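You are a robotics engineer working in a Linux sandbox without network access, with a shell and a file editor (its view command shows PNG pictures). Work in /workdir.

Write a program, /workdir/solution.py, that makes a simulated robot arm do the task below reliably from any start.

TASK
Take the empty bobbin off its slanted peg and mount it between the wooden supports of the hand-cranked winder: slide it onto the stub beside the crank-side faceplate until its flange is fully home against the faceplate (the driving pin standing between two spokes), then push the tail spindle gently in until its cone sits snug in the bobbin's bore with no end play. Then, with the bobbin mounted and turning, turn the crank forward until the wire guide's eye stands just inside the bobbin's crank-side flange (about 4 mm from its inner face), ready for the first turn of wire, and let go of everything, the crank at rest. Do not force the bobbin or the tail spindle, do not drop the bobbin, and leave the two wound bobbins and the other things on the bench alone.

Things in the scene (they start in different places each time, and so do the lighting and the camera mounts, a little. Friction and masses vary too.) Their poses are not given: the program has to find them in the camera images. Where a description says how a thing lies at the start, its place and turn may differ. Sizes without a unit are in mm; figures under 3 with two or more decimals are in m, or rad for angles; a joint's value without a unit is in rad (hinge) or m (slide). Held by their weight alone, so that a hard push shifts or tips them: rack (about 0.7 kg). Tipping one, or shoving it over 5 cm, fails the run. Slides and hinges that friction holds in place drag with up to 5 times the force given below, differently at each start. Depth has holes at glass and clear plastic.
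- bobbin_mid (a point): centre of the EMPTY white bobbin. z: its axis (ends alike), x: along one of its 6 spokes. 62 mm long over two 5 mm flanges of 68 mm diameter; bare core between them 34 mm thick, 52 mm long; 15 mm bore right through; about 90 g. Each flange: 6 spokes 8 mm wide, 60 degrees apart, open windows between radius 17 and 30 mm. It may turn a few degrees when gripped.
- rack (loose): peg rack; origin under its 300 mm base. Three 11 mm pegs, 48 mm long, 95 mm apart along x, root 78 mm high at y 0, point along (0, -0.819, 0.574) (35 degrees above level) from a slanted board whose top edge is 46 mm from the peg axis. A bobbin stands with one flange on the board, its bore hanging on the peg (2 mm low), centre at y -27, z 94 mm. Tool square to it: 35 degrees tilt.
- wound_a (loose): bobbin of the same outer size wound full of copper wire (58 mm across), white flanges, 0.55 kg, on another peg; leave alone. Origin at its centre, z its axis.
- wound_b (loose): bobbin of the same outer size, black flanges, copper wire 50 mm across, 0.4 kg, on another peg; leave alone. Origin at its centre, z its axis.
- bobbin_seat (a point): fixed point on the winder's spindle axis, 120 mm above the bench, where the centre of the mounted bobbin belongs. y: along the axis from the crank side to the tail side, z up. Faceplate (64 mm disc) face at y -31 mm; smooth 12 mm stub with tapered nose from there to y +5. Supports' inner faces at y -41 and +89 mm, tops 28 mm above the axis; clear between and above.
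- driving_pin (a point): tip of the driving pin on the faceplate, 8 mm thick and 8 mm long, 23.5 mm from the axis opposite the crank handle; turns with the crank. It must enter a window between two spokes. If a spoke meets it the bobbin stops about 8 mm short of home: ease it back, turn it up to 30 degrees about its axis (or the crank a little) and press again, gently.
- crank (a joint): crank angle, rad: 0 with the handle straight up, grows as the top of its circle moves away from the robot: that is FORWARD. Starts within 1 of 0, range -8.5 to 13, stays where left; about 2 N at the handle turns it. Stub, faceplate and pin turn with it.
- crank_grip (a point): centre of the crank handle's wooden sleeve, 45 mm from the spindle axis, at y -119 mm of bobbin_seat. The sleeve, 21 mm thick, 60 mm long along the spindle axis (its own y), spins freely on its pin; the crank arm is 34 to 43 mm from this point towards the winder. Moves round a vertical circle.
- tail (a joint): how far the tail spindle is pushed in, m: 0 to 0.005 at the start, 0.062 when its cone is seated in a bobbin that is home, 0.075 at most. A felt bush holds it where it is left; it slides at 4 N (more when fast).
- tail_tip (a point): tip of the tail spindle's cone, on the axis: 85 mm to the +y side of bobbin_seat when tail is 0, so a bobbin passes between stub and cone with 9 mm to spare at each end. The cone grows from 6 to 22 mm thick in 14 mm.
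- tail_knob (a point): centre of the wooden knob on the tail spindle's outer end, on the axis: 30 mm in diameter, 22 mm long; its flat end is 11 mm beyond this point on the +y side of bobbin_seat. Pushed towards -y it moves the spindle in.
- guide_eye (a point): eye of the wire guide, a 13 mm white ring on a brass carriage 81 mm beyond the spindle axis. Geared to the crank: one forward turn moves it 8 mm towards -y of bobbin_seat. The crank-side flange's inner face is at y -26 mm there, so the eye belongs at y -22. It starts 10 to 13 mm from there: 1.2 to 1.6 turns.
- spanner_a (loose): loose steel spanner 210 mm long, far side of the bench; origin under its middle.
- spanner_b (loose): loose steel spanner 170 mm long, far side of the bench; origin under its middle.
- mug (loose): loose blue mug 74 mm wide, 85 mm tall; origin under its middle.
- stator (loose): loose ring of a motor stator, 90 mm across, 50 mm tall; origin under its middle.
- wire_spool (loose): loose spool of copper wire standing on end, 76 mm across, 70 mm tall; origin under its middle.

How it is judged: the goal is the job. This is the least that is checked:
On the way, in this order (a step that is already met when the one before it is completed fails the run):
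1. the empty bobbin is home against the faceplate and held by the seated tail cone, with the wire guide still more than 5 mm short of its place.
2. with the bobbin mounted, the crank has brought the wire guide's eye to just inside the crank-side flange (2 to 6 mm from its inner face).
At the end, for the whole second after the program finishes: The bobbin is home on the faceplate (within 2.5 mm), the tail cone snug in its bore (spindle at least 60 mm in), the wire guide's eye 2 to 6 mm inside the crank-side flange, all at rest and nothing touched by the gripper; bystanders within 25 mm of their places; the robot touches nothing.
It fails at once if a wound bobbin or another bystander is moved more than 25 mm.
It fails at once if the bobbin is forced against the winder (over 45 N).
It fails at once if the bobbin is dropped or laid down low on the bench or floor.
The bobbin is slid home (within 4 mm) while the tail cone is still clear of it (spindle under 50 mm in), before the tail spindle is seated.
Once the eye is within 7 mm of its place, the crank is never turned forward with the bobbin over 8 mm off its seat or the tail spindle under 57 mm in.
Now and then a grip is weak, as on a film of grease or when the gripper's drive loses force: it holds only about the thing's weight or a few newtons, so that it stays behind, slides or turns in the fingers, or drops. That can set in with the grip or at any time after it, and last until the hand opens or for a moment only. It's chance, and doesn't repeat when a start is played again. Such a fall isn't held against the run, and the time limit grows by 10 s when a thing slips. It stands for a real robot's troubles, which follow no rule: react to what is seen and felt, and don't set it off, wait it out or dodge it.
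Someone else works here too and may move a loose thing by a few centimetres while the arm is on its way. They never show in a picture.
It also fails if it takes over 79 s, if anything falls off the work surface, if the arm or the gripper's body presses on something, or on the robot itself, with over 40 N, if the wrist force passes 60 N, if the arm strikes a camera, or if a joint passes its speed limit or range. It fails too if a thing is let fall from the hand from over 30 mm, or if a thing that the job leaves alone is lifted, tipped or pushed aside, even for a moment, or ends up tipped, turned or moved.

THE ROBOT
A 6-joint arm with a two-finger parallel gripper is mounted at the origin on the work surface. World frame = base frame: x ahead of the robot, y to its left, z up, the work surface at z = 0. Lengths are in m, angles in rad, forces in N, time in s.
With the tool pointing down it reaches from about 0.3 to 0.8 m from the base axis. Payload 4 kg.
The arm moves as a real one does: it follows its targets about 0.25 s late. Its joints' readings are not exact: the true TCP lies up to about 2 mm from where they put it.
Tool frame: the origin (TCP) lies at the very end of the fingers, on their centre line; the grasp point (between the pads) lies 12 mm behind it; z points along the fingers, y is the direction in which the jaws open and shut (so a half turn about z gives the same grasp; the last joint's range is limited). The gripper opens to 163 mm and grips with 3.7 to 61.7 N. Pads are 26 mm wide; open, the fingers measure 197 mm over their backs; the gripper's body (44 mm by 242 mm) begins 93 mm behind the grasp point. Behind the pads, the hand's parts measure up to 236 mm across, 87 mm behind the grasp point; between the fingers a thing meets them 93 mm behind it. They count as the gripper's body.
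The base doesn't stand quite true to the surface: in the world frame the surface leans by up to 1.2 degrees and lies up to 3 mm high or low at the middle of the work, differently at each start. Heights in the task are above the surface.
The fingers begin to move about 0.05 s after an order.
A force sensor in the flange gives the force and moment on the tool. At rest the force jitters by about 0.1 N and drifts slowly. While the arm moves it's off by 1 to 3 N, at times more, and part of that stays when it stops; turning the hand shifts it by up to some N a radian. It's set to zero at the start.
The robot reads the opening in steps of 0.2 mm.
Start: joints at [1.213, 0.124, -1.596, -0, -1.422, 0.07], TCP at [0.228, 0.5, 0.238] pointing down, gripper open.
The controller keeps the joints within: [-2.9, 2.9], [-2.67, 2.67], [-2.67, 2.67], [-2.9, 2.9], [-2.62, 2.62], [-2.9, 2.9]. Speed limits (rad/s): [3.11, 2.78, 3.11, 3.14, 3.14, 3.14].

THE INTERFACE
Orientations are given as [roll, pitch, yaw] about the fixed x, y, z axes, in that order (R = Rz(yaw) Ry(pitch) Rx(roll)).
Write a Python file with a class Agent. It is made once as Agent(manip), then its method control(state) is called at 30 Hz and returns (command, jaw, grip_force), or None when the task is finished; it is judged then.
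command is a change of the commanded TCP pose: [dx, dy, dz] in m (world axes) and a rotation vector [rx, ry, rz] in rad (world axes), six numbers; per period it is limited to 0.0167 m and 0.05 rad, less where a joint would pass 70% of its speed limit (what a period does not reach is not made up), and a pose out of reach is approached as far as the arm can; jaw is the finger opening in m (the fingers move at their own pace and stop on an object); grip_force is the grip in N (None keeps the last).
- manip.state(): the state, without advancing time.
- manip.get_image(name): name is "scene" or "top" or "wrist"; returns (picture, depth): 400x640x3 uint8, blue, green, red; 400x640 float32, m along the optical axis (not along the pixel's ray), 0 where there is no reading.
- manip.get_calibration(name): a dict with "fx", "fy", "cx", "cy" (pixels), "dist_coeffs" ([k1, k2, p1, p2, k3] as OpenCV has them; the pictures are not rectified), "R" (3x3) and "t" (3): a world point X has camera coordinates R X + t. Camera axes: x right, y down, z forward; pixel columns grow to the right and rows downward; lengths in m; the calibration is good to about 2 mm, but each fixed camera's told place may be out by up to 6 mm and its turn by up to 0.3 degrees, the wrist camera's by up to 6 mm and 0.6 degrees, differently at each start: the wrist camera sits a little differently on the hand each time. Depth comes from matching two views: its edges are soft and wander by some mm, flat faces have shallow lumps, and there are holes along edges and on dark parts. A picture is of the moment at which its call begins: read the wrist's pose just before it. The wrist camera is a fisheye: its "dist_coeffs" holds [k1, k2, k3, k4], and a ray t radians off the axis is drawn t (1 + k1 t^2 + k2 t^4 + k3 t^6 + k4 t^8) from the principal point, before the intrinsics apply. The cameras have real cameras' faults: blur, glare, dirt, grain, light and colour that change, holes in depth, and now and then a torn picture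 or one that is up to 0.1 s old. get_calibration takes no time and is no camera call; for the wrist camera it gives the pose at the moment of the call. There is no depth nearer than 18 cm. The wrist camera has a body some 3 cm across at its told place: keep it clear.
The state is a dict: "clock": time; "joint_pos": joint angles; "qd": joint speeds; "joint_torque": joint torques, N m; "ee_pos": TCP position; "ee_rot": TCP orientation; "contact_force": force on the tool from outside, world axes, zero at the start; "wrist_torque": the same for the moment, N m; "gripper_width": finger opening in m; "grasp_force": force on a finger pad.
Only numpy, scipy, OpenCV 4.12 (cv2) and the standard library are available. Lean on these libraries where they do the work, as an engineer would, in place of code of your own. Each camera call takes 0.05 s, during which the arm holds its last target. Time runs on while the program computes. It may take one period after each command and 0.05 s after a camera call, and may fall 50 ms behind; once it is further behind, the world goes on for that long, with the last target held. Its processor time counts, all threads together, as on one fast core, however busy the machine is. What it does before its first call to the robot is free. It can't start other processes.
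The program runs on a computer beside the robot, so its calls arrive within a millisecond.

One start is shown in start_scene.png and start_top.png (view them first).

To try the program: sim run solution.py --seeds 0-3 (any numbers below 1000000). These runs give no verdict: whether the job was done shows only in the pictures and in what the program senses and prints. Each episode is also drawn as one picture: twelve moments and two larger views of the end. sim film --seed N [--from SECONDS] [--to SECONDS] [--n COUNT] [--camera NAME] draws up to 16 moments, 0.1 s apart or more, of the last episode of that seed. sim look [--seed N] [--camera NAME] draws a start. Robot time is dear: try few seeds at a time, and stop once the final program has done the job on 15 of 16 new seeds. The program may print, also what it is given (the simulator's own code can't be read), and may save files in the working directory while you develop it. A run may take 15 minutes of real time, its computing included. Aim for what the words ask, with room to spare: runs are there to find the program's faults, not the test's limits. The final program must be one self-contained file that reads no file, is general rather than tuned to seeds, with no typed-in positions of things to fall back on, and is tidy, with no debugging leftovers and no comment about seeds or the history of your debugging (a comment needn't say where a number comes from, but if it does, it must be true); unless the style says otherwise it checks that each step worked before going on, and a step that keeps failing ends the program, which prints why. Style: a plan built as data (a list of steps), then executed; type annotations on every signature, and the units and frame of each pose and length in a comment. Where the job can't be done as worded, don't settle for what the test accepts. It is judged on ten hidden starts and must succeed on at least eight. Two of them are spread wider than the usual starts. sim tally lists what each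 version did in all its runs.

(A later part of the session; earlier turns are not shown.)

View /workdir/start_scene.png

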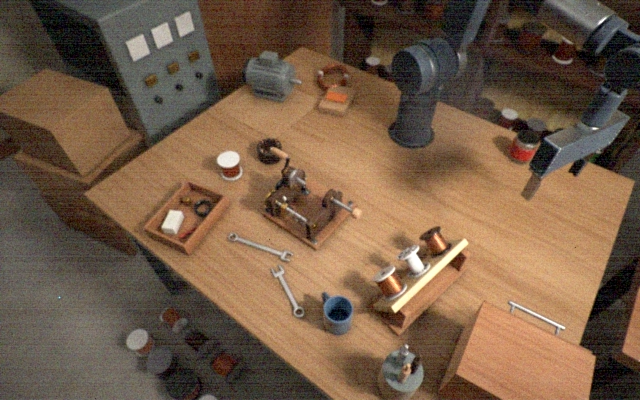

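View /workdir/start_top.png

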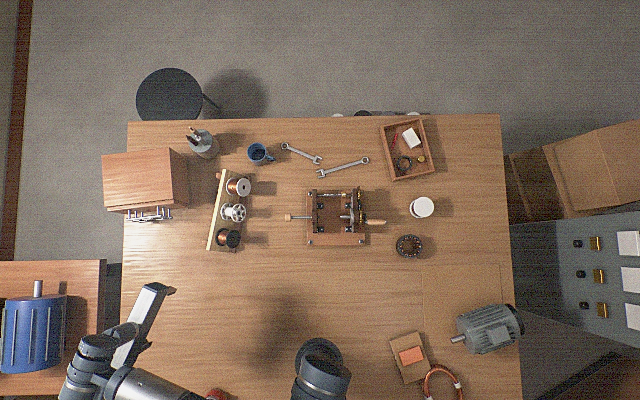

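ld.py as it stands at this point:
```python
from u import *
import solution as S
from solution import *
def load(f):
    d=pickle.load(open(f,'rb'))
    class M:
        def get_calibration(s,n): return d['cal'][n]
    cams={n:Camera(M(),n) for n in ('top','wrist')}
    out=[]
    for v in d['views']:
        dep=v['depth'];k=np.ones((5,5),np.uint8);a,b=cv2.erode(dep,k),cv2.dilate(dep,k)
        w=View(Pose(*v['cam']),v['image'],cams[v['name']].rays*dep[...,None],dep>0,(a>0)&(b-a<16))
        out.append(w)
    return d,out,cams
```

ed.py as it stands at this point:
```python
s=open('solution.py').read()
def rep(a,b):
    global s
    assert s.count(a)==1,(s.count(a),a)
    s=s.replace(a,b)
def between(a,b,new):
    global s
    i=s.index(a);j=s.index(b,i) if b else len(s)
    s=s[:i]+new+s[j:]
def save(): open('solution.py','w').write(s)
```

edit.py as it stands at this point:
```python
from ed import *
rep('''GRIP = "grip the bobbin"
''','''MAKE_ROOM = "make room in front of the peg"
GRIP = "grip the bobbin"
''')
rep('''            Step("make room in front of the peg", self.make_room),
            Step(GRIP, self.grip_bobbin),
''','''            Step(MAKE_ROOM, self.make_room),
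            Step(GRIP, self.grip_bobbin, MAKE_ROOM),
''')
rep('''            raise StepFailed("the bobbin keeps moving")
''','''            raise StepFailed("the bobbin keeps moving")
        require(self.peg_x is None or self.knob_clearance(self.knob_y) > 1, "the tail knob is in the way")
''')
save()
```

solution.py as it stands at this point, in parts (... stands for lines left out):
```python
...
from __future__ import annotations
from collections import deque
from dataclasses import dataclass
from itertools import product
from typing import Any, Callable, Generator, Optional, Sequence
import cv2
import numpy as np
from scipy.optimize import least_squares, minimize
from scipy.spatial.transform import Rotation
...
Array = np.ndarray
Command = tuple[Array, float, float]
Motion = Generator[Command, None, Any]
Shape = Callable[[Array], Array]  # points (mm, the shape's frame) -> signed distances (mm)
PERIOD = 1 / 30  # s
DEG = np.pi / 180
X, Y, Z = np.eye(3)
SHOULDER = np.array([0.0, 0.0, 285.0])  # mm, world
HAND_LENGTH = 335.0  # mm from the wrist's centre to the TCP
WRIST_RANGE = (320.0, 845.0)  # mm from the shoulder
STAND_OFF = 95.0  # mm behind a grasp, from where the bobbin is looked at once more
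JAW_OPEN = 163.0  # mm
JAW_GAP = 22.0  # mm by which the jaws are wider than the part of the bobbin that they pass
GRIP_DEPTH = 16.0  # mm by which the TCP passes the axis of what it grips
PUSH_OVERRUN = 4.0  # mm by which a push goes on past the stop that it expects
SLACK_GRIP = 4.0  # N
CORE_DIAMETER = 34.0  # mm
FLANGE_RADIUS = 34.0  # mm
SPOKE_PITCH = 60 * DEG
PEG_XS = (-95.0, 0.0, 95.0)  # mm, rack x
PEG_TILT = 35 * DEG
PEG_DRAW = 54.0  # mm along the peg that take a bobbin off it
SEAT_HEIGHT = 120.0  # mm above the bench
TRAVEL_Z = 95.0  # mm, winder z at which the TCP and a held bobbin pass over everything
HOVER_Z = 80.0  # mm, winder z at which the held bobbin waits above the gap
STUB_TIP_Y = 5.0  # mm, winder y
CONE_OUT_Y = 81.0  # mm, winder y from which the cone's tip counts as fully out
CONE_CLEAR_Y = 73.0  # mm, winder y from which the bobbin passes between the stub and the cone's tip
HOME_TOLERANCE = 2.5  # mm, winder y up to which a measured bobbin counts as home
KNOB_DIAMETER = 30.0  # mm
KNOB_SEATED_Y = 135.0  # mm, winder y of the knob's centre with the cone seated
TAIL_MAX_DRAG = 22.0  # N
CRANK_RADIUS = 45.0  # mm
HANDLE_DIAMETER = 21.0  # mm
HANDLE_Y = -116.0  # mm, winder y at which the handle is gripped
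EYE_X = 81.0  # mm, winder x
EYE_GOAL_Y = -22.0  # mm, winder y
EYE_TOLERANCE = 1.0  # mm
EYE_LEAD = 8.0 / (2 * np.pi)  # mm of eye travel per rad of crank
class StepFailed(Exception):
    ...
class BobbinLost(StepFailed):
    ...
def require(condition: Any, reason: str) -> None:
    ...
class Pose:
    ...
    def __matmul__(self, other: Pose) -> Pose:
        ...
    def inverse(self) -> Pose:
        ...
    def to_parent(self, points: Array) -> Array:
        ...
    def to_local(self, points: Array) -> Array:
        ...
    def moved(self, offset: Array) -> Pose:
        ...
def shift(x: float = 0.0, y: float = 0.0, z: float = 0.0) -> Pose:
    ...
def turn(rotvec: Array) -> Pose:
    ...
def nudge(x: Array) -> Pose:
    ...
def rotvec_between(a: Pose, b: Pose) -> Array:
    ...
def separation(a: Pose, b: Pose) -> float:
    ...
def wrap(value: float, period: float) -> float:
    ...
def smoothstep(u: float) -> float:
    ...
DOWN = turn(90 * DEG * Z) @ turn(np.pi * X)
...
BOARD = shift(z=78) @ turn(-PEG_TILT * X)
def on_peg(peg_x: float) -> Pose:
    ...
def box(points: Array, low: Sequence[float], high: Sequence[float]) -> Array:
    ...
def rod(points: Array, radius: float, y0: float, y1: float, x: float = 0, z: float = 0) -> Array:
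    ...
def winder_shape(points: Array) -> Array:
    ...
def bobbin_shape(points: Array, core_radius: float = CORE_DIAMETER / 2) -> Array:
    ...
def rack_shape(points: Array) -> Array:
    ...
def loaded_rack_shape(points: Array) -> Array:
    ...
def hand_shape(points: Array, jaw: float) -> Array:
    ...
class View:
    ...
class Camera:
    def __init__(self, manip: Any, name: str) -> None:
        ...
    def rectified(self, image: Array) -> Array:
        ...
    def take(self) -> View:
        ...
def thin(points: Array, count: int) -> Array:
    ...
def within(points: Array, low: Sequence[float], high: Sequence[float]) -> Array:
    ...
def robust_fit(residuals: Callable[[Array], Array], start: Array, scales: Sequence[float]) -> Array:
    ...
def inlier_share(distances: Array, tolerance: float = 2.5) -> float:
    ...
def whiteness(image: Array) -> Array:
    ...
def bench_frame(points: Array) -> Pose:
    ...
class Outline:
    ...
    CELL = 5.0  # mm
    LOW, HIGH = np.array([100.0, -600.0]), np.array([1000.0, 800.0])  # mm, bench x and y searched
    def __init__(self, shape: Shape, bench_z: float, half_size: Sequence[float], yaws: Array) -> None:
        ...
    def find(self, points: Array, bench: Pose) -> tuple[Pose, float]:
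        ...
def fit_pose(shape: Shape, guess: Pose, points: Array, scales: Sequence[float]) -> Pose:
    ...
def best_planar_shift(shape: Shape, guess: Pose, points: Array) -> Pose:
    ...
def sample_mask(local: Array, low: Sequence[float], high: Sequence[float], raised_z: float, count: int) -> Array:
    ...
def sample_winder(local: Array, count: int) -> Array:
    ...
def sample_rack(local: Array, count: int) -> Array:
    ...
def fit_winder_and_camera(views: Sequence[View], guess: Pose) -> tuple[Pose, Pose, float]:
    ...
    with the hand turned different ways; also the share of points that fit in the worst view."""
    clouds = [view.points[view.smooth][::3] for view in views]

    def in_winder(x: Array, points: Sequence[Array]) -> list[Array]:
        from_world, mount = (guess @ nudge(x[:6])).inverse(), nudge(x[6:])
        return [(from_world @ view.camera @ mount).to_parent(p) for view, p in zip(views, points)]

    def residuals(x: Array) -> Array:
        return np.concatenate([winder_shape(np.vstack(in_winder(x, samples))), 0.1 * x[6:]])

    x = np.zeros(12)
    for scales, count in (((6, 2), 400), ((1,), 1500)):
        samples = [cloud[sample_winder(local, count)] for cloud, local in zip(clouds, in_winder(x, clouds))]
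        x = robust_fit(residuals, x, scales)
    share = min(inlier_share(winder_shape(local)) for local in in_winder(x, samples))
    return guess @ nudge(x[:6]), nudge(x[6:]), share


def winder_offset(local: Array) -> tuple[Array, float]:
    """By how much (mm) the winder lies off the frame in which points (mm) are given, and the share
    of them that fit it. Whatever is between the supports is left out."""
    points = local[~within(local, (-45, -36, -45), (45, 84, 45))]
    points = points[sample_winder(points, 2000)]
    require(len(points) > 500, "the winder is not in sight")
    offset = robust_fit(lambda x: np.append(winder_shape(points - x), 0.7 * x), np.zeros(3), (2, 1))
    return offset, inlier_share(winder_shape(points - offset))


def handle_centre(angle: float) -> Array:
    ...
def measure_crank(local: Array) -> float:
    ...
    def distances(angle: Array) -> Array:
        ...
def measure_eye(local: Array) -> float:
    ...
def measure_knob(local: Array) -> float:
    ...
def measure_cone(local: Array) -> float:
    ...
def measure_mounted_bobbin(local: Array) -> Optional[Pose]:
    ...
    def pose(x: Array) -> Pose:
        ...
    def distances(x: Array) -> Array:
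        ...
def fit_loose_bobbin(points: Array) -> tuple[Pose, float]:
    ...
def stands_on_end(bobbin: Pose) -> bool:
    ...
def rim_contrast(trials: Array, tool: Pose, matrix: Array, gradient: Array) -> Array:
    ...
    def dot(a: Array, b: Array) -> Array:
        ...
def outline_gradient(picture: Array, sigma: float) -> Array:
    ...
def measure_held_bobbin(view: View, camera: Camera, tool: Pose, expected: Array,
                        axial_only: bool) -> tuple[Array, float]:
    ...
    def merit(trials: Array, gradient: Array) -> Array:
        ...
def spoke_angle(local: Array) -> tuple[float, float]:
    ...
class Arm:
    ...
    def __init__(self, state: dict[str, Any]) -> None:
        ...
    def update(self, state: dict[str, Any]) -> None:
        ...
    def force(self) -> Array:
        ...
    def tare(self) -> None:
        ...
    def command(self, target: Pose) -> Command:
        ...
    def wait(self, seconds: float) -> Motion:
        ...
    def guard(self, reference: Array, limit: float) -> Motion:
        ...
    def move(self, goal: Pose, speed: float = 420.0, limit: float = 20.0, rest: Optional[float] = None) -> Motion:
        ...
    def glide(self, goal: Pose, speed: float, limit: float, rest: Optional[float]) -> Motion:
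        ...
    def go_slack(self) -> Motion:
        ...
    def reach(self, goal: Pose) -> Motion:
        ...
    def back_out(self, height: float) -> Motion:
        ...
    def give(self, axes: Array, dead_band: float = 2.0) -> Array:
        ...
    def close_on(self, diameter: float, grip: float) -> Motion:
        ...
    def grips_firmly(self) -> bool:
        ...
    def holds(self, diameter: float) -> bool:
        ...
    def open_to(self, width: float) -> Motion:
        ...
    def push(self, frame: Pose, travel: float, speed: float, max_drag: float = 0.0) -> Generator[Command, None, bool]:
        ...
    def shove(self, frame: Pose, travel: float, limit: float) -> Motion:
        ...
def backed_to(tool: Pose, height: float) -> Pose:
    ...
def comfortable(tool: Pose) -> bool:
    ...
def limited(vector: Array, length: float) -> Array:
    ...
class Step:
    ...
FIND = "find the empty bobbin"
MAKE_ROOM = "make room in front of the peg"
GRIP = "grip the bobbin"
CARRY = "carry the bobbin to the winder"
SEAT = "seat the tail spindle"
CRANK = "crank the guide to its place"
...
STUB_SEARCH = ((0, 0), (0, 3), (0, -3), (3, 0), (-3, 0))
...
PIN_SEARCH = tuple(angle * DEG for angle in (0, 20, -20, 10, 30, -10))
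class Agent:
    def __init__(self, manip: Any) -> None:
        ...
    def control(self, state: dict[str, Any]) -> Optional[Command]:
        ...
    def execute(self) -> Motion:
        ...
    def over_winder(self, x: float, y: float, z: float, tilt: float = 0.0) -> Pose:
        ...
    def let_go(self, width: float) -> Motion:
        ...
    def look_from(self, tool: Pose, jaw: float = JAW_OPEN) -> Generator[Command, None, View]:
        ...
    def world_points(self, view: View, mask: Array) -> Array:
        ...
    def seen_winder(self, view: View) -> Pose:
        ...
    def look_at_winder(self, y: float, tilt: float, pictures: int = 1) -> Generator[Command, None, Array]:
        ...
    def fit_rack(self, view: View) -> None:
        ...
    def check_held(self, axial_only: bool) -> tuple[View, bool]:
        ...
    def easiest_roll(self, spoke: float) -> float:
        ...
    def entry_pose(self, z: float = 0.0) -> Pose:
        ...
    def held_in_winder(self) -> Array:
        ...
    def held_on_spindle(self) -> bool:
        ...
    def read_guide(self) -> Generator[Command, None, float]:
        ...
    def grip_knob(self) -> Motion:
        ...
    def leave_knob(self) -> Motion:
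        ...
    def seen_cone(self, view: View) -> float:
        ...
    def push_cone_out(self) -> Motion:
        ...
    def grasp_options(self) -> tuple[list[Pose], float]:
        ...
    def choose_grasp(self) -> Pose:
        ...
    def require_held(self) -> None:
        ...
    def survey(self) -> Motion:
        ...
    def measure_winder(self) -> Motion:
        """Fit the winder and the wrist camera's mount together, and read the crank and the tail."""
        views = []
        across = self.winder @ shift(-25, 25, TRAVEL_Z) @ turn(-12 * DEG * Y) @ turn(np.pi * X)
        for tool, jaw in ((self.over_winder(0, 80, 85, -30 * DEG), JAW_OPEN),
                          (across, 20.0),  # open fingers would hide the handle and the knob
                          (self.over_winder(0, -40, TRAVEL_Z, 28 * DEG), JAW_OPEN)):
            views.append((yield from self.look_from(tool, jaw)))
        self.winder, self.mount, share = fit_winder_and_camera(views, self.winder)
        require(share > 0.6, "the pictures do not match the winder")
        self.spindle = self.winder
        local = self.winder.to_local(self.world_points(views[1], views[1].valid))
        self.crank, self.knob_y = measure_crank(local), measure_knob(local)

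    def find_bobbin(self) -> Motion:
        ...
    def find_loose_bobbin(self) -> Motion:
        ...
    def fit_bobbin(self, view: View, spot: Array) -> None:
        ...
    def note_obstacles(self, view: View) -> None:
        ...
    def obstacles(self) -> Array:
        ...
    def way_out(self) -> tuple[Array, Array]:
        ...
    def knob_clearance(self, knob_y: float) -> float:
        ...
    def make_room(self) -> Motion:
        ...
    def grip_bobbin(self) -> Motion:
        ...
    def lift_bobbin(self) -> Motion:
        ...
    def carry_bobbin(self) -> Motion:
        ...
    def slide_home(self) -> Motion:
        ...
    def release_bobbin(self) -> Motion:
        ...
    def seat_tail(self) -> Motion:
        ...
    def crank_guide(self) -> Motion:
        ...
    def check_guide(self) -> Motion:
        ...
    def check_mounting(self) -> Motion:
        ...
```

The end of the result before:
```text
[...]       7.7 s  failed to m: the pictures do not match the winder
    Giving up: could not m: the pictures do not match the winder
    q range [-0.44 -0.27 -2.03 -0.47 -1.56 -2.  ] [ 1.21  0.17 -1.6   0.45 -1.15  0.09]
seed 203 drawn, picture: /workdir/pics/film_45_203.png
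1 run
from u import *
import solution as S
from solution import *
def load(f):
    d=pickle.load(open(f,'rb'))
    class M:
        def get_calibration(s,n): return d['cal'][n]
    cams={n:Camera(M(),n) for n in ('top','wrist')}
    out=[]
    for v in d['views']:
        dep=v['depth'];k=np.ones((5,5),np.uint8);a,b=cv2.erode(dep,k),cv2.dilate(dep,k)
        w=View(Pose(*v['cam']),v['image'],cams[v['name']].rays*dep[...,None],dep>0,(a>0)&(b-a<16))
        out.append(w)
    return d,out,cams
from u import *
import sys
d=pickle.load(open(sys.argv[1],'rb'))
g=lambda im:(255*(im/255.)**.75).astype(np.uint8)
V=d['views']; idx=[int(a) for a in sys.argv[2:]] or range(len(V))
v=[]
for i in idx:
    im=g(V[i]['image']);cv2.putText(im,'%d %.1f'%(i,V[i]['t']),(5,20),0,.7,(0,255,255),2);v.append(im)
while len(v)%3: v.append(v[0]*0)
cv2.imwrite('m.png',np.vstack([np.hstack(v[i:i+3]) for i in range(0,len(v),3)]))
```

```bash
cd /workdir && cat > t17.py <<'E'
from ld import *
import glob
np.set_printoptions(precision=1,suppress=True,linewidth=150)
for f in sorted(glob.glob('data/r_*'))+sorted(glob.glob('old/r_*')):
  d,V,cams=load(f)
  G=Pose(*d['views'][1]['winder'])
  W,M,sh=fit_winder_and_camera(V[1:4],G)
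  r=[]
  for v in V[1:4]:
    L=W.to_local((v.camera@M).to_parent(v.points[v.smooth][::3]));L=L[sample_winder(L,1500)];r.append(round(inlier_share(winder_shape(L)),2))
  D=G.inverse()@W
  print(f,r,D.p,Rotation.from_matrix(D.R).as_rotvec()/DEG,M.p,Rotation.from_matrix(M.R).as_rotvec()/DEG)
  if '502_-67' in f:
    ims=[]
    for v in V[1:4]:
      L=W.to_local((v.camera@M).to_parent(v.points.reshape(-1,3)));e=winder_shape(L).reshape(400,640)
      m=v.smooth&within(L,(-110,-55,-135),(112,175,40)).reshape(400,640)
      c=cv2.applyColorMap(np.clip(128+e*20,0,255).astype(np.uint8),cv2.COLORMAP_JET);im=v.image.copy();im[m]=c[m];ims.append(np.vstack([v.image,im]))
    cv2.imwrite('m.png',np.hstack(ims))
E
python3 t17.py
```

View /workdir/m.png

```text
data/r_442_-143.pkl [0.95, 0.96, 0.95] [ 2.2  6.  -3. ] [ 0.1 -0.3 -1.1] [-3.6 -0.6  2.3] [ 0.1  0.2 -0.1]
data/r_448_-78.pkl [0.96, 0.97, 0.95] [-10.4  -6.9   2.6] [-0.1  0.1  0.1] [-5.3 -0.1  0.9] [-0.  -0.2  0.6]
data/r_502_-161.pkl [0.95, 0.96, 0.96] [-0.3  2.  -1.3] [ 0.  -0.2 -2.2] [-2.8 -4.2  0.9] [-0.1  0.2  0.1]
data/r_502_-67.pkl [0.57, 0.83, 0.94] [ -1.6  -1.3 -16.2] [-0.2  0.5 -1.2] [-5.1 -4.8 14.7] [-0.5 -0.4  0.8]
data/r_516_-122.pkl [0.96, 0.96, 0.96] [-7.4  7.2 -0.8] [-0.2  0.   2.2] [-3.9 -1.   3.8] [0.2 0.2 0.1]
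data/r_548_-127.pkl [0.95, 0.96, 0.96] [3.4 4.4 0.7] [-0.1 -0.3  3.3] [-2.3 -2.1 -4.2] [-0.1  0.1 -0.1]
data/r_583_7.pkl [0.96, 0.96, 0.96] [-8.1 -4.9 -1.3] [-0.   0.3  0.1] [-3.  -2.7  3.8] [-0.3 -0.3  0. ]
old/r_443_-59.pkl [0.95, 0.95, 0.96] [0.5 1.7 2.8] [ 0.2 -0.   0.7] [-2.   3.6  0.4] [-0.  -0.  -0.3]
old/r_445_-59.pkl [0.96, 0.97, 0.93] [0.6 2.  2.9] [ 0.2 -0.1  0.4] [-1.6  3.7  1. ] [ 0.1 -0.1 -0. ]
old/r_462_-129.pkl [0.95, 0.96, 0.96] [ 2.7 -1.3  5.8] [ 0.1 -0.1  1.8] [0.4 1.5 6.6] [ 0.  -0.2 -0.3]
old/r_463_-131.pkl [0.95, 0.96, 0.95] [ 0.5  5.6 -0.6] [ 0.1 -0.   1.5] [ 0.5 -4.6  2.9] [ 0.2 -0.2 -0.1]
old/r_502_-161.pkl [0.95, 0.96, 0.96] [-0.3  2.  -1.3] [ 0.  -0.2 -2.2] [-2.8 -4.2  0.9] [-0.1  0.2  0.1]
old/r_516_-152.pkl [0.97, 0.96, 0.94] [-5.7  6.6 -5. ] [ 0.4 -0.2  1.1] [-0.  -0.8  5.3] [0.3 0.  0.5]
old/r_519_-57.pkl [0.97, 0.96, 0.96] [2.6 0.5 8.1] [ 0.  -0.1  1.4] [-0.6  1.7 -3.6] [ 0.1 -0.   0.3]
old/r_520_-158.pkl [0.96, 0.96, 0.96] [-6.7  7.4 -3.1] [ 0.2 -0.2  1.2] [-1.5 -1.   3.3] [0.1 0.2 0.2]
old/r_526_48.pkl [0.96, 0.97, 0.97] [-3.4 -4.6  5.2] [-0.2 -0.1  2.9] [-1.   0.1  5.6] [0.1 0.3 0. ]
old/r_538_-81.pkl [0.96, 0.95, 0.94] [-1.7  2.5 -5.9] [0.4 0.1 1.7] [-2.  -1.9  6.6] [ 0.2 -0.   0.5]
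old/r_549_-188.pkl [0.96, 0.96, 0.96] [-4.1  1.3 -0.8] [-0. -0. -1.] [ 2.9 -3.5 -2.3] [0.  0.2 0.4]
old/r_562_-162.pkl [0.95, 0.95, 0.95] [2.9 4.3 4.6] [ 0.  -0.2  0.4] [-1.5 -5.  -0.7] [ 0.1 -0.5  0. ]
old/r_572_-74.pkl [0.96, 0.96, 0.96] [-2.  -2.1  0.1] [ 0.1 -0.2  0.7] [4.1 0.1 5. ] [0.5 0.2 0.1]
old/r_583_7.pkl [0.96, 0.95, 0.96] [-8.  -4.7 -1.2] [0.  0.3 0.2] [-2.9 -2.6  3.7] [-0.3 -0.3 -0. ]
old/r_624_-103.pkl [0.97, 0.96, 0.95] [-1.7 -5.1 -2.4] [-0.1 -0.2 -1. ] [ 4.2 -2.7  2.7] [ 0.3 -0.1  0.6]
```

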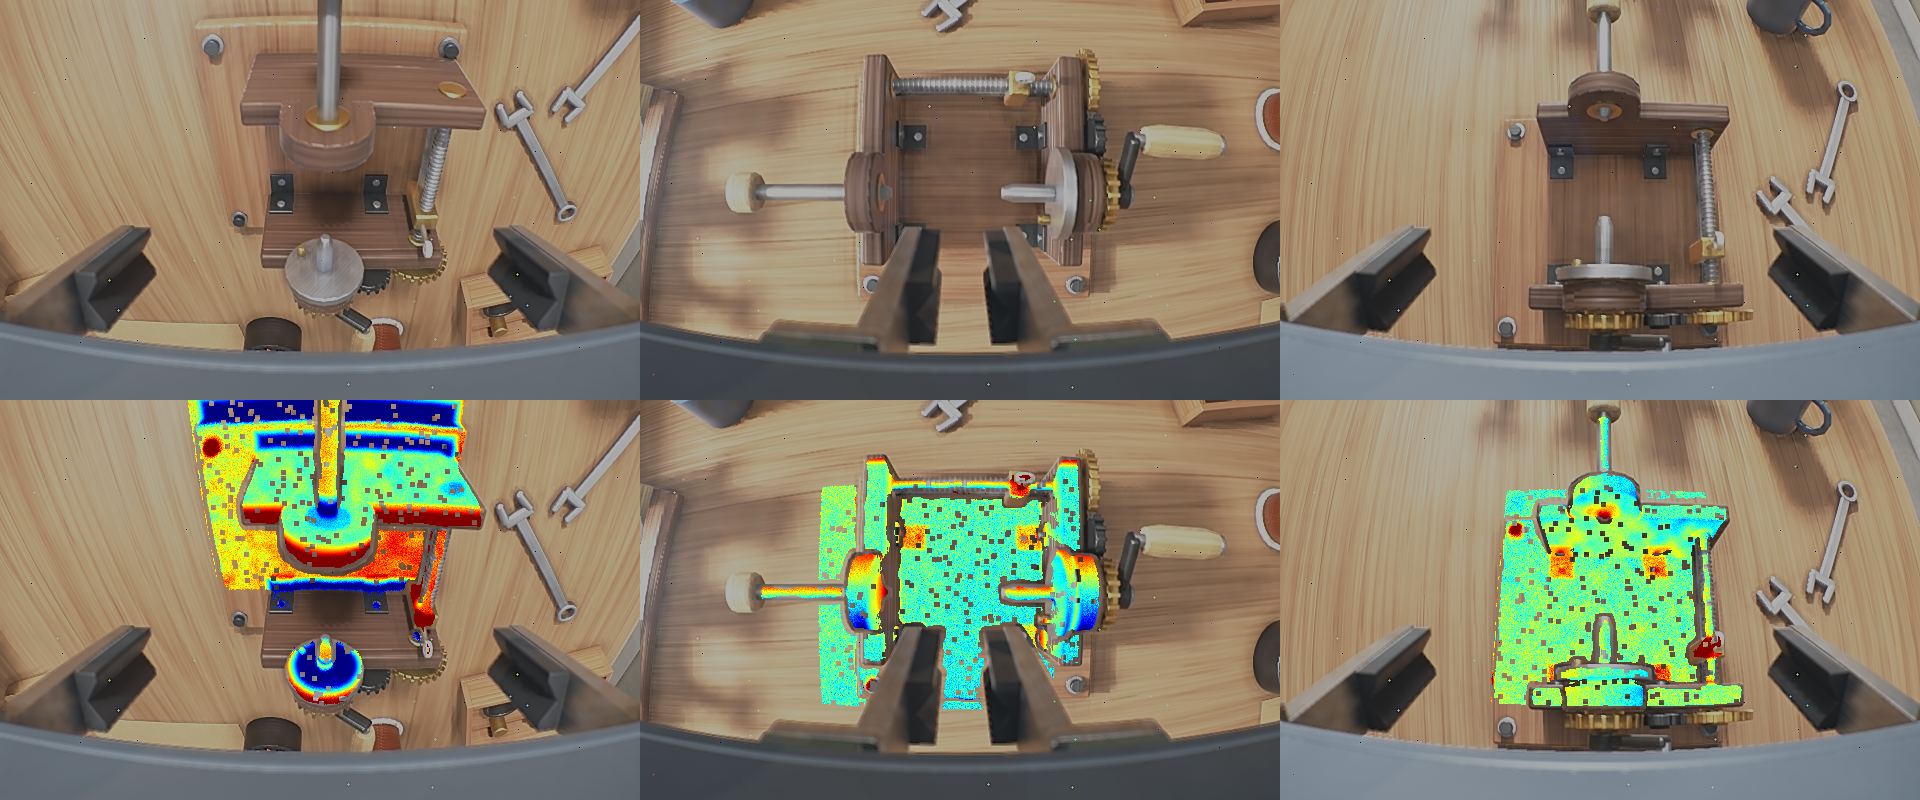

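```bash
cd /workdir && cat > t18.py <<'E'
from ld import *
import glob,time,sys
np.set_printoptions(precision=1,suppress=True,linewidth=150)
def new(views, guess, starts):
    clouds = [view.points[view.smooth][::3] for view in views]
    def in_winder(x, points):
        from_world, mount = (guess @ nudge(x[:6])).inverse(), nudge(x[6:])
        return [(from_world @ view.camera @ mount).to_parent(p) for view, p in zip(views, points)]
    def refine(x, scales, count):
        samples = [cloud[sample_winder(local, count)] for cloud, local in zip(clouds, in_winder(x, clouds))]
        x = robust_fit(lambda x: np.concatenate([winder_shape(np.vstack(in_winder(x, samples))), 0.1 * x[6:]]), x, scales)
        return x, min(inlier_share(winder_shape(local)) for local in in_winder(x, samples))
    fits=[]
    for s in starts:
        fits.append(refine(np.append(s,np.zeros(9)),(6,2),400))
        if fits[-1][1]>0.88: break
    x,share=refine(max(fits,key=lambda f:f[1])[0],(1,),1500)
    return guess @ nudge(x[:6]), nudge(x[6:]), share,len(fits)
ST=[(0,0,0),(0,10,0),(0,-10,0),(0,20,0),(0,-20,0),(12,0,6),(-12,0,-6)]
rng=np.random.default_rng(0);o=n=N=0;T=[]
for f in sorted(glob.glob('data/r_*'))+sorted(glob.glob('old/r_*'))[:8]:
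  d,V,cams=load(f)
  G=Pose(*d['views'][1]['winder'])
  W,M,sh,k=new(V[1:4],G,ST);print(f,round(sh,2),k,(G.inverse()@W).p,M.p)
  for t in range(12):
    g=W@shift(*rng.uniform(-1,1,3)*(15,15,9))@turn(rng.uniform(-4,4)*DEG*Z)
    m=M@nudge(np.r_[rng.uniform(-6,6,3),rng.uniform(-8,8,3)]).inverse()
    VV=[View(v.camera@m,v.image,v.points,v.valid,v.smooth) for v in V[1:4]]
    a=fit_winder_and_camera(VV,g);t0=time.process_time();b=new(VV,g,ST);T.append(time.process_time()-t0)
    ea,eb=np.linalg.norm(a[0].p-W.p),np.linalg.norm(b[0].p-W.p);N+=1;o+=ea>1.5;n+=eb>1.5
    if ea>1.5 or eb>1.5: print('   old %.1f %.2f new %.1f %.2f %d'%(ea,a[2],eb,b[2],b[3]))
print(N,o,n,np.mean(T),np.max(T))
E
OMP_NUM_THREADS=1 python3 t18.py
```

```text
data/r_442_-143.pkl 0.95 1 [ 2.2  6.  -3. ] [-3.6 -0.6  2.3]
   old 19.1 0.61 new 0.1 0.95 2
   old 14.0 0.46 new 0.1 0.95 2
   old 18.6 0.57 new 0.1 0.95 3
   old 18.6 0.54 new 0.2 0.95 3
   old 19.0 0.62 new 0.1 0.95 2
data/r_448_-78.pkl 0.96 1 [-10.4  -6.9   2.6] [-5.3 -0.1  0.9]
   old 19.3 0.50 new 0.0 0.95 3
   old 19.0 0.61 new 0.1 0.96 2
   old 19.2 0.62 new 0.1 0.96 2
data/r_502_-161.pkl 0.95 1 [-0.3  2.  -1.3] [-2.8 -4.2  0.9]
   old 19.2 0.55 new 0.1 0.95 3
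   old 18.3 0.61 new 0.1 0.95 2
   old 19.0 0.61 new 0.1 0.95 2
   old 19.1 0.54 new 0.1 0.95 3
data/r_502_-67.pkl 0.95 3 [ 2.8 -7.4  1. ] [-1.8 -2.  -3.6]
   old 18.4 0.58 new 0.1 0.95 2
   old 17.3 0.52 new 0.0 0.95 2
   old 18.8 0.57 new 0.2 0.95 2
   old 19.1 0.58 new 0.1 0.95 2
data/r_516_-122.pkl 0.95 1 [-7.4  7.2 -0.8] [-3.9 -1.   3.8]
   old 18.6 0.54 new 0.1 0.95 3
   old 18.8 0.54 new 0.1 0.95 3
   old 18.8 0.55 new 0.1 0.95 3
data/r_548_-127.pkl 0.95 1 [3.4 4.4 0.7] [-2.3 -2.1 -4.2]
   old 19.4 0.49 new 0.1 0.95 3
   old 18.5 0.62 new 0.1 0.95 2
   old 17.6 0.59 new 0.1 0.95 2
data/r_583_7.pkl 0.96 1 [-8.1 -4.9 -1.3] [-3.  -2.7  3.8]
   old 16.1 0.46 new 0.1 0.95 2
   old 18.7 0.59 new 0.1 0.96 2
   old 18.4 0.61 new 0.1 0.95 3
old/r_443_-59.pkl 0.95 1 [0.5 1.7 2.8] [-2.   3.6  0.4]
   old 14.9 0.47 new 0.1 0.95 2
   old 18.9 0.55 new 0.1 0.96 3
   old 14.5 0.48 new 0.1 0.95 2
old/r_445_-59.pkl 0.93 1 [0.6 2.  2.9] [-1.6  3.7  1. ]
   old 1.7 0.93 new 1.7 0.93 1
   old 2.1 0.93 new 1.0 0.93 4
   old 1.8 0.93 new 0.9 0.93 2
   old 2.1 0.93 new 0.5 0.92 2
old/r_462_-129.pkl 0.96 1 [ 2.7 -1.3  5.8] [0.4 1.5 6.6]
   old 19.0 0.55 new 0.2 0.95 3
   old 18.9 0.61 new 0.1 0.95 2
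   old 19.0 0.53 new 0.1 0.95 3
old/r_463_-131.pkl 0.95 1 [ 0.5  5.6 -0.6] [ 0.5 -4.6  2.9]
   old 19.1 0.53 new 0.1 0.95 3
   old 18.5 0.61 new 0.1 0.95 2
   old 18.4 0.62 new 0.1 0.95 2
   old 19.3 0.52 new 0.1 0.96 3
   old 19.1 0.53 new 0.0 0.95 3
old/r_502_-161.pkl 0.95 1 [-0.3  2.  -1.3] [-2.8 -4.2  0.9]
   old 18.8 0.61 new 0.1 0.95 2
   old 18.4 0.62 new 0.0 0.95 2
   old 19.0 0.54 new 0.1 0.95 3
   old 18.5 0.62 new 0.1 0.95 2
   old 19.0 0.61 new 0.0 0.95 2
old/r_516_-152.pkl 0.94 1 [-5.7  6.6 -5. ] [-0.  -0.8  5.3]
   old 1.7 0.94 new 1.7 0.94 1
   old 1.9 0.93 new 1.9 0.93 1
old/r_519_-57.pkl 0.95 1 [2.6 0.5 8.1] [-0.6  1.7 -3.6]
   old 19.2 0.54 new 0.1 0.95 3
   old 19.1 0.54 new 0.0 0.95 3
   old 19.0 0.62 new 0.1 0.95 2
   old 19.3 0.55 new 0.1 0.96 3
old/r_520_-158.pkl 0.95 1 [-6.7  7.4 -3.1] [-1.5 -1.   3.3]
   old 19.2 0.61 new 0.1 0.95 2
   old 15.9 0.44 new 0.1 0.96 2
   old 19.2 0.62 new 0.1 0.95 2
   old 18.8 0.54 new 0.1 0.96 3
180 55 3 0.48486689619999973 1.4680775449999999
```

```bash
cd /workdir && cat > edit.py <<'E'
from ed import *
between('''    def residuals(x: Array) -> Array:
        return np.concatenate([winder_shape(np.vstack(in_winder''','''def winder_offset''','''    def refine(start: Array, scales: Sequence[float], count: int) -> tuple[Array, float]:
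        samples = [cloud[sample_winder(local, count)] for cloud, local in zip(clouds, in_winder(start, clouds))]
        x = robust_fit(lambda x: np.append(winder_shape(np.vstack(in_winder(x, samples))), 0.1 * x[6:]), start, scales)
        return x, min(inlier_share(winder_shape(local)) for local in in_winder(x, samples))

    # A view can settle on the wrong face of a support, so a poor fit is tried again from beside the guess.
    fits = []
    for y in (0, 10, -10, 20, -20):
        fits.append(refine(np.append(y * Y, np.zeros(9)), (6, 2), 400))
        if fits[-1][1] > 0.88:
            break
    best, share = refine(max(fits, key=lambda fit: fit[1])[0], (1,), 1500)
    return guess @ nudge(best[:6]), nudge(best[6:]), share


''')
rep('require(share > 0.6, "the pictures do not match the winder")','require(share > 0.75, "the pictures do not match the winder")')
save()
E
python3 edit.py; awk 'length>120{print FILENAME": "FNR": "length}' solution.py; python3 t17.py | head -7
cat > t19.py <<'E'
from ld import *
import glob,time
np.set_printoptions(precision=1,suppress=True,linewidth=150)
rng=np.random.default_rng(0)
for f in sorted(glob.glob('data/r_*'))+sorted(glob.glob('old/r_*'))[:10]:
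  d,V,cams=load(f)
  if len(V)<7: continue
  out=[]
  for i in range(4,8):
    v=d['views'][i];R0=Pose(*v['rack']);t=R0.to_local(v['tool'][1])
    if v['name']!='wrist' or not(v['width']>90) or t[1]<-185 or abs(t[0])>130 : continue
    a=Agent.__new__(Agent);a.winder=Pose(*v['winder']);a.mount=Pose(*v['mount']);a.rack=R0
    try:a.fit_rack(V[i])
    except StepFailed: continue
    T=a.rack;bad=[]
    for k in range(14):
      h=rng.uniform(0,6.28);a.rack=T@shift(*np.array([np.cos(h),np.sin(h)])*rng.uniform(0,55))@turn(rng.uniform(-10,10)*DEG*Z)
      try:
        a.fit_rack(V[i]);e=separation(a.rack,T)
        if e>3:bad.append((T.inverse()@a.rack).p.round().tolist())
      except StepFailed: bad.append('F')
    out.append((i,bad))
  print(f,out)
E
python3 t19.py
```

```text
data/r_442_-143.pkl [0.95, 0.96, 0.95] [ 2.2  6.  -3. ] [ 0.1 -0.3 -1.1] [-3.6 -0.6  2.3] [ 0.1  0.2 -0.1]
data/r_448_-78.pkl [0.96, 0.97, 0.95] [-10.4  -6.9   2.6] [-0.1  0.1  0.1] [-5.3 -0.1  0.9] [-0.  -0.2  0.6]
data/r_502_-161.pkl [0.95, 0.96, 0.96] [-0.3  2.  -1.3] [ 0.  -0.2 -2.2] [-2.8 -4.2  0.9] [-0.1  0.2  0.1]
data/r_502_-67.pkl [0.96, 0.95, 0.94] [ 2.8 -7.4  1. ] [-0.3 -0.1 -0.3] [-1.8 -2.  -3.6] [-0.3  0.1  0.1]
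data/r_516_-122.pkl [0.96, 0.96, 0.96] [-7.4  7.2 -0.8] [-0.2  0.   2.2] [-3.9 -1.   3.8] [0.2 0.2 0.1]
data/r_548_-127.pkl [0.95, 0.96, 0.96] [3.4 4.4 0.7] [-0.1 -0.3  3.3] [-2.3 -2.1 -4.2] [-0.1  0.1 -0.1]
data/r_583_7.pkl [0.96, 0.96, 0.96] [-8.1 -4.9 -1.3] [-0.   0.3  0.1] [-3.  -2.7  3.8] [-0.3 -0.3  0. ]
data/r_442_-143.pkl [(4, []), (5, []), (6, [])]
data/r_448_-78.pkl [(4, []), (6, [])]
data/r_502_-161.pkl [(4, []), (5, [])]
data/r_516_-122.pkl [(4, []), (5, [])]
data/r_548_-127.pkl [(4, []), (5, [])]
data/r_583_7.pkl [(4, []), (6, [])]
old/r_443_-59.pkl [(4, []), (5, [])]
old/r_445_-59.pkl [(4, []), (5, [])]
old/r_462_-129.pkl [(4, []), (5, []), (6, [])]
old/r_463_-131.pkl [(4, []), (5, []), (7, [])]
old/r_502_-161.pkl [(4, []), (5, []), (6, [])]
old/r_516_-152.pkl [(4, []), (5, [])]
old/r_519_-57.pkl [(4, []), (5, [])]
old/r_520_-158.pkl [(4, []), (5, [])]
old/r_526_48.pkl [(4, []), (5, [])]
old/r_538_-81.pkl [(4, []), (5, [])]
```

```bash
cd /workdir && sim run solution.py --seeds 203,210-216 | grep -v "done: \(survey\|measure\|find\|make\|grip\|lift\|carry\|slide\|let\|seat\|crank\|check the guide\)"
```

```text
seed 203: ran (52.67 s, 0.5 s of it while the program computed)
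  peaks (forces smoothed over 0.04 s; joint_speed as a share of its limit): {'wrist_N': 21.56, 'joint_speed': 0.57}
  printed:
    The eye is 3.7 mm inside the flange.
    The bobbin is -0.2 mm from home, the tail spindle 0.4 mm from its seat.
     51.3 s  done: check the mounting
seed 210: ran (52.7 s, 0.43 s of it while the program computed)
  peaks (forces smoothed over 0.04 s; joint_speed as a share of its limit): {'wrist_N': 19.04, 'joint_speed': 0.54}
  printed:
    The eye is 3.6 mm inside the flange.
    The bobbin is -0.2 mm from home, the tail spindle 0.7 mm from its seat.
     51.4 s  done: check the mounting
seed 211: ran (58.38 s, 0.5 s of it while the program computed)
  peaks (forces smoothed over 0.04 s; joint_speed as a share of its limit): {'wrist_N': 19.65, 'joint_speed': 0.51}
  printed:
     14.4 s  failed to grip the bobbin: the pads press with only 6 N
    The bobbin has slipped by 6 mm and 0 degrees.
    The eye is 3.0 mm inside the flange.
     54.4 s  failed to check the guide: the eye is not in its place
    The eye is 3.1 mm inside the flange.
    The bobbin is -0.4 mm from home, the tail spindle -0.4 mm from its seat.
     57.0 s  done: check the mounting
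seed 212: ran (53.13 s, 0.4 s of it while the program computed)
  peaks (forces smoothed over 0.04 s; joint_speed as a share of its limit): {'wrist_N': 20.48, 'joint_speed': 0.51}
  printed:
    The eye is 3.4 mm inside the flange.
    The bobbin is -0.7 mm from home, the tail spindle 0.1 mm from its seat.
     51.8 s  done: check the mounting
seed 213: ran (52.39 s, 0.19 s of it while the program computed)
  peaks (forces smoothed over 0.04 s; joint_speed as a share of its limit): {'wrist_N': 21.95, 'joint_speed': 0.57}
  printed:
    The eye is 3.8 mm inside the flange.
    The bobbin is -0.7 mm from home, the tail spindle -0.1 mm from its seat.
     51.0 s  done: check the mounting
seed 214: ran (52.19 s, 0.29 s of it while the program computed)
  peaks (forces smoothed over 0.04 s; joint_speed as a share of its limit): {'wrist_N': 19.22, 'joint_speed': 0.49}
  printed:
    The eye is 3.9 mm inside the flange.
    The bobbin is -0.7 mm from home, the tail spindle 0.2 mm from its seat.
     50.8 s  done: check the mounting
seed 215: ran (52.8 s, 0.3 s of it while the program computed)
  peaks (forces smoothed over 0.04 s; joint_speed as a share of its limit): {'wrist_N': 21.39, 'joint_speed': 0.49}
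  printed:
    The eye is 3.7 mm inside the flange.
    The bobbin is -0.2 mm from home, the tail spindle 0.2 mm from its seat.
     51.5 s  done: check the mounting
seed 216: ran (52.35 s, 0.22 s of it while the program computed)
  peaks (forces smoothed over 0.04 s; joint_speed as a share of its limit): {'wrist_N': 17.94, 'joint_speed': 0.57}
  printed:
    The bobbin has slipped by 5 mm and 0 degrees.
    The eye is 4.8 mm inside the flange.
    The bobbin is -0.8 mm from home, the tail spindle -0.4 mm from its seat.
     51.0 s  done: check the mounting
seed 203 drawn, picture: /workdir/pics/film_53_203.png
seed 210 drawn, picture: /workdir/pics/film_53_210.png
seed 211 drawn, picture: /workdir/pics/film_53_211.png
seed 212 drawn, picture: /workdir/pics/film_53_212.png
seed 213 drawn, picture: /workdir/pics/film_53_213.png
seed 214 drawn, picture: /workdir/pics/film_53_214.png
seed 215 drawn, picture: /workdir/pics/film_53_215.png
seed 216 drawn, picture: /workdir/pics/film_53_216.png
8 run
```

```bash
cd /workdir && sim run solution.py --seeds 217-225 | grep -v "done: \(survey\|measure\|find\|make\|grip\|lift\|carry\|slide\|let\|seat\|crank\|check the guide\)"
```

View /workdir/pics/film_53_211.png

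```text
seed 217: ran (51.25 s, 0.15 s of it while the program computed)
  peaks (forces smoothed over 0.04 s; joint_speed as a share of its limit): {'wrist_N': 19.2, 'joint_speed': 0.53}
  printed:
    The eye is 4.0 mm inside the flange.
    The bobbin is -0.5 mm from home, the tail spindle 0.3 mm from its seat.
     49.9 s  done: check the mounting
seed 218: ran (51.38 s, 0.21 s of it while the program computed)
  peaks (forces smoothed over 0.04 s; joint_speed as a share of its limit): {'wrist_N': 21.03, 'joint_speed': 0.59}
  printed:
    The eye is 3.6 mm inside the flange.
    The bobbin is -0.1 mm from home, the tail spindle -0.2 mm from its seat.
     50.0 s  done: check the mounting
seed 219: ran (52.0 s, 0.1 s of it while the program computed)
  peaks (forces smoothed over 0.04 s; joint_speed as a share of its limit): {'wrist_N': 20.44, 'joint_speed': 0.5}
  printed:
    The eye is 3.9 mm inside the flange.
    The bobbin is -0.3 mm from home, the tail spindle 0.1 mm from its seat.
     50.6 s  done: check the mounting
seed 220: ran (52.74 s, 0.14 s of it while the program computed)
  peaks (forces smoothed over 0.04 s; joint_speed as a share of its limit): {'wrist_N': 20.69, 'joint_speed': 0.5}
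  printed:
    The eye is 4.0 mm inside the flange.
    The bobbin is -0.1 mm from home, the tail spindle 0.6 mm from its seat.
     51.4 s  done: check the mounting
seed 221: ran (52.9 s, 0.2 s of it while the program computed)
  peaks (forces smoothed over 0.04 s; joint_speed as a share of its limit): {'wrist_N': 22.09, 'joint_speed': 0.57}
  printed:
    The eye is 3.4 mm inside the flange.
    The bobbin is -0.5 mm from home, the tail spindle -0.5 mm from its seat.
     51.5 s  done: check the mounting
seed 222: ran (51.58 s, 0.25 s of it while the program computed)
  peaks (forces smoothed over 0.04 s; joint_speed as a share of its limit): {'wrist_N': 20.86, 'joint_speed': 0.52}
  printed:
    The eye is 3.7 mm inside the flange.
    The bobbin is -0.9 mm from home, the tail spindle -0.7 mm from its seat.
     50.2 s  done: check the mounting
seed 223: ran (51.38 s, 0.07 s of it while the program computed)
  peaks (forces smoothed over 0.04 s; joint_speed as a share of its limit): {'wrist_N': 20.33, 'joint_speed': 0.56}
  printed:
    The eye is 4.1 mm inside the flange.
    The bobbin is -0.7 mm from home, the tail spindle -0.9 mm from its seat.
     50.0 s  done: check the mounting
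seed 224: ran (51.75 s, 0.15 s of it while the program computed)
  peaks (forces smoothed over 0.04 s; joint_speed as a share of its limit): {'wrist_N': 21.71, 'joint_speed': 0.54}
  printed:
    The eye is 3.6 mm inside the flange.
    The bobbin is -0.6 mm from home, the tail spindle -0.0 mm from its seat.
     50.4 s  done: check the mounting
seed 225: ran (52.01 s, 0.24 s of it while the program computed)
  peaks (forces smoothed over 0.04 s; joint_speed as a share of its limit): {'wrist_N': 20.57, 'joint_speed': 0.53}
  printed:
    The eye is 3.8 mm inside the flange.
    The bobbin is -0.2 mm from home, the tail spindle -0.4 mm from its seat.
     50.7 s  done: check the mounting
seed 217 drawn, picture: /workdir/pics/film_62_217.png
seed 218 drawn, picture: /workdir/pics/film_62_218.png
seed 219 drawn, picture: /workdir/pics/film_62_219.png
seed 220 drawn, picture: /workdir/pics/film_62_220.png
seed 221 drawn, picture: /workdir/pics/film_62_221.png
seed 222 drawn, picture: /workdir/pics/film_62_222.png
seed 223 drawn, picture: /workdir/pics/film_62_223.png
seed 224 drawn, picture: /workdir/pics/film_62_224.png
seed 225 drawn, picture: /workdir/pics/film_62_225.png
9 run
```

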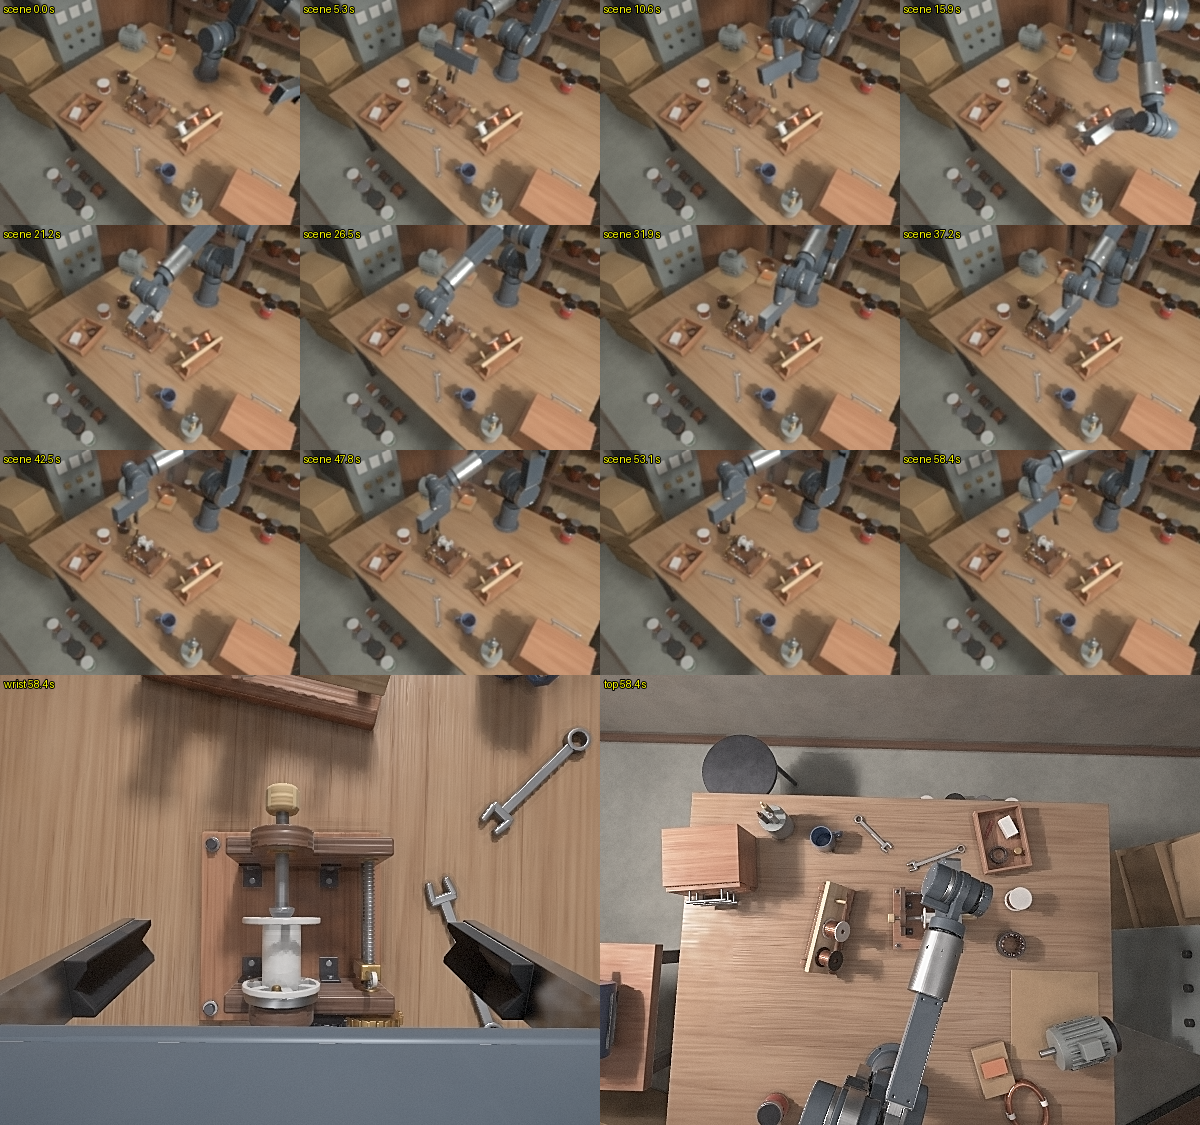

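```bash
cd /workdir && sim tally | tail -8; grep -n -i "seed\|debug\|TODO\|open(" solution.py; wc -l solution.py
```

```text
version 9, dev.py: 4 runs, on seeds 10,12,16-17; peak wrist force 62 N, highest fall 80 mm, largest shift of a thing to be left alone 11 mm
version 10, dev.py: 2 runs, on seeds 13-14; peak wrist force 22 N, highest fall 0 mm, largest shift of a thing to be left alone 0 mm
version 11, dev.py: 2 runs, on seeds 13,105; peak wrist force 30 N, highest fall 0 mm, largest shift of a thing to be left alone 0 mm
version 12, dev.py: 2 runs, on seeds 13,105; peak wrist force 20 N, highest fall 1 mm, largest shift of a thing to be left alone 0 mm
version 13, dev.py: 4 runs, on seeds 105,122,125,132; peak wrist force 24 N, highest fall 0 mm, largest shift of a thing to be left alone 0 mm
version 14, solution.py: 6 runs, on seeds 200-205; peak wrist force 21 N, highest fall 1 mm, largest shift of a thing to be left alone 0 mm
version 15, dev.py: 1 runs, on seeds 203; peak wrist force 1 N, highest fall 0 mm, largest shift of a thing to be left alone 0 mm
version 16, solution.py as it stands: 17 runs, on seeds 203,210-225; peak wrist force 22 N, highest fall 0 mm, largest shift of a thing to be left alone 0 mm
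1300 solution.py
```

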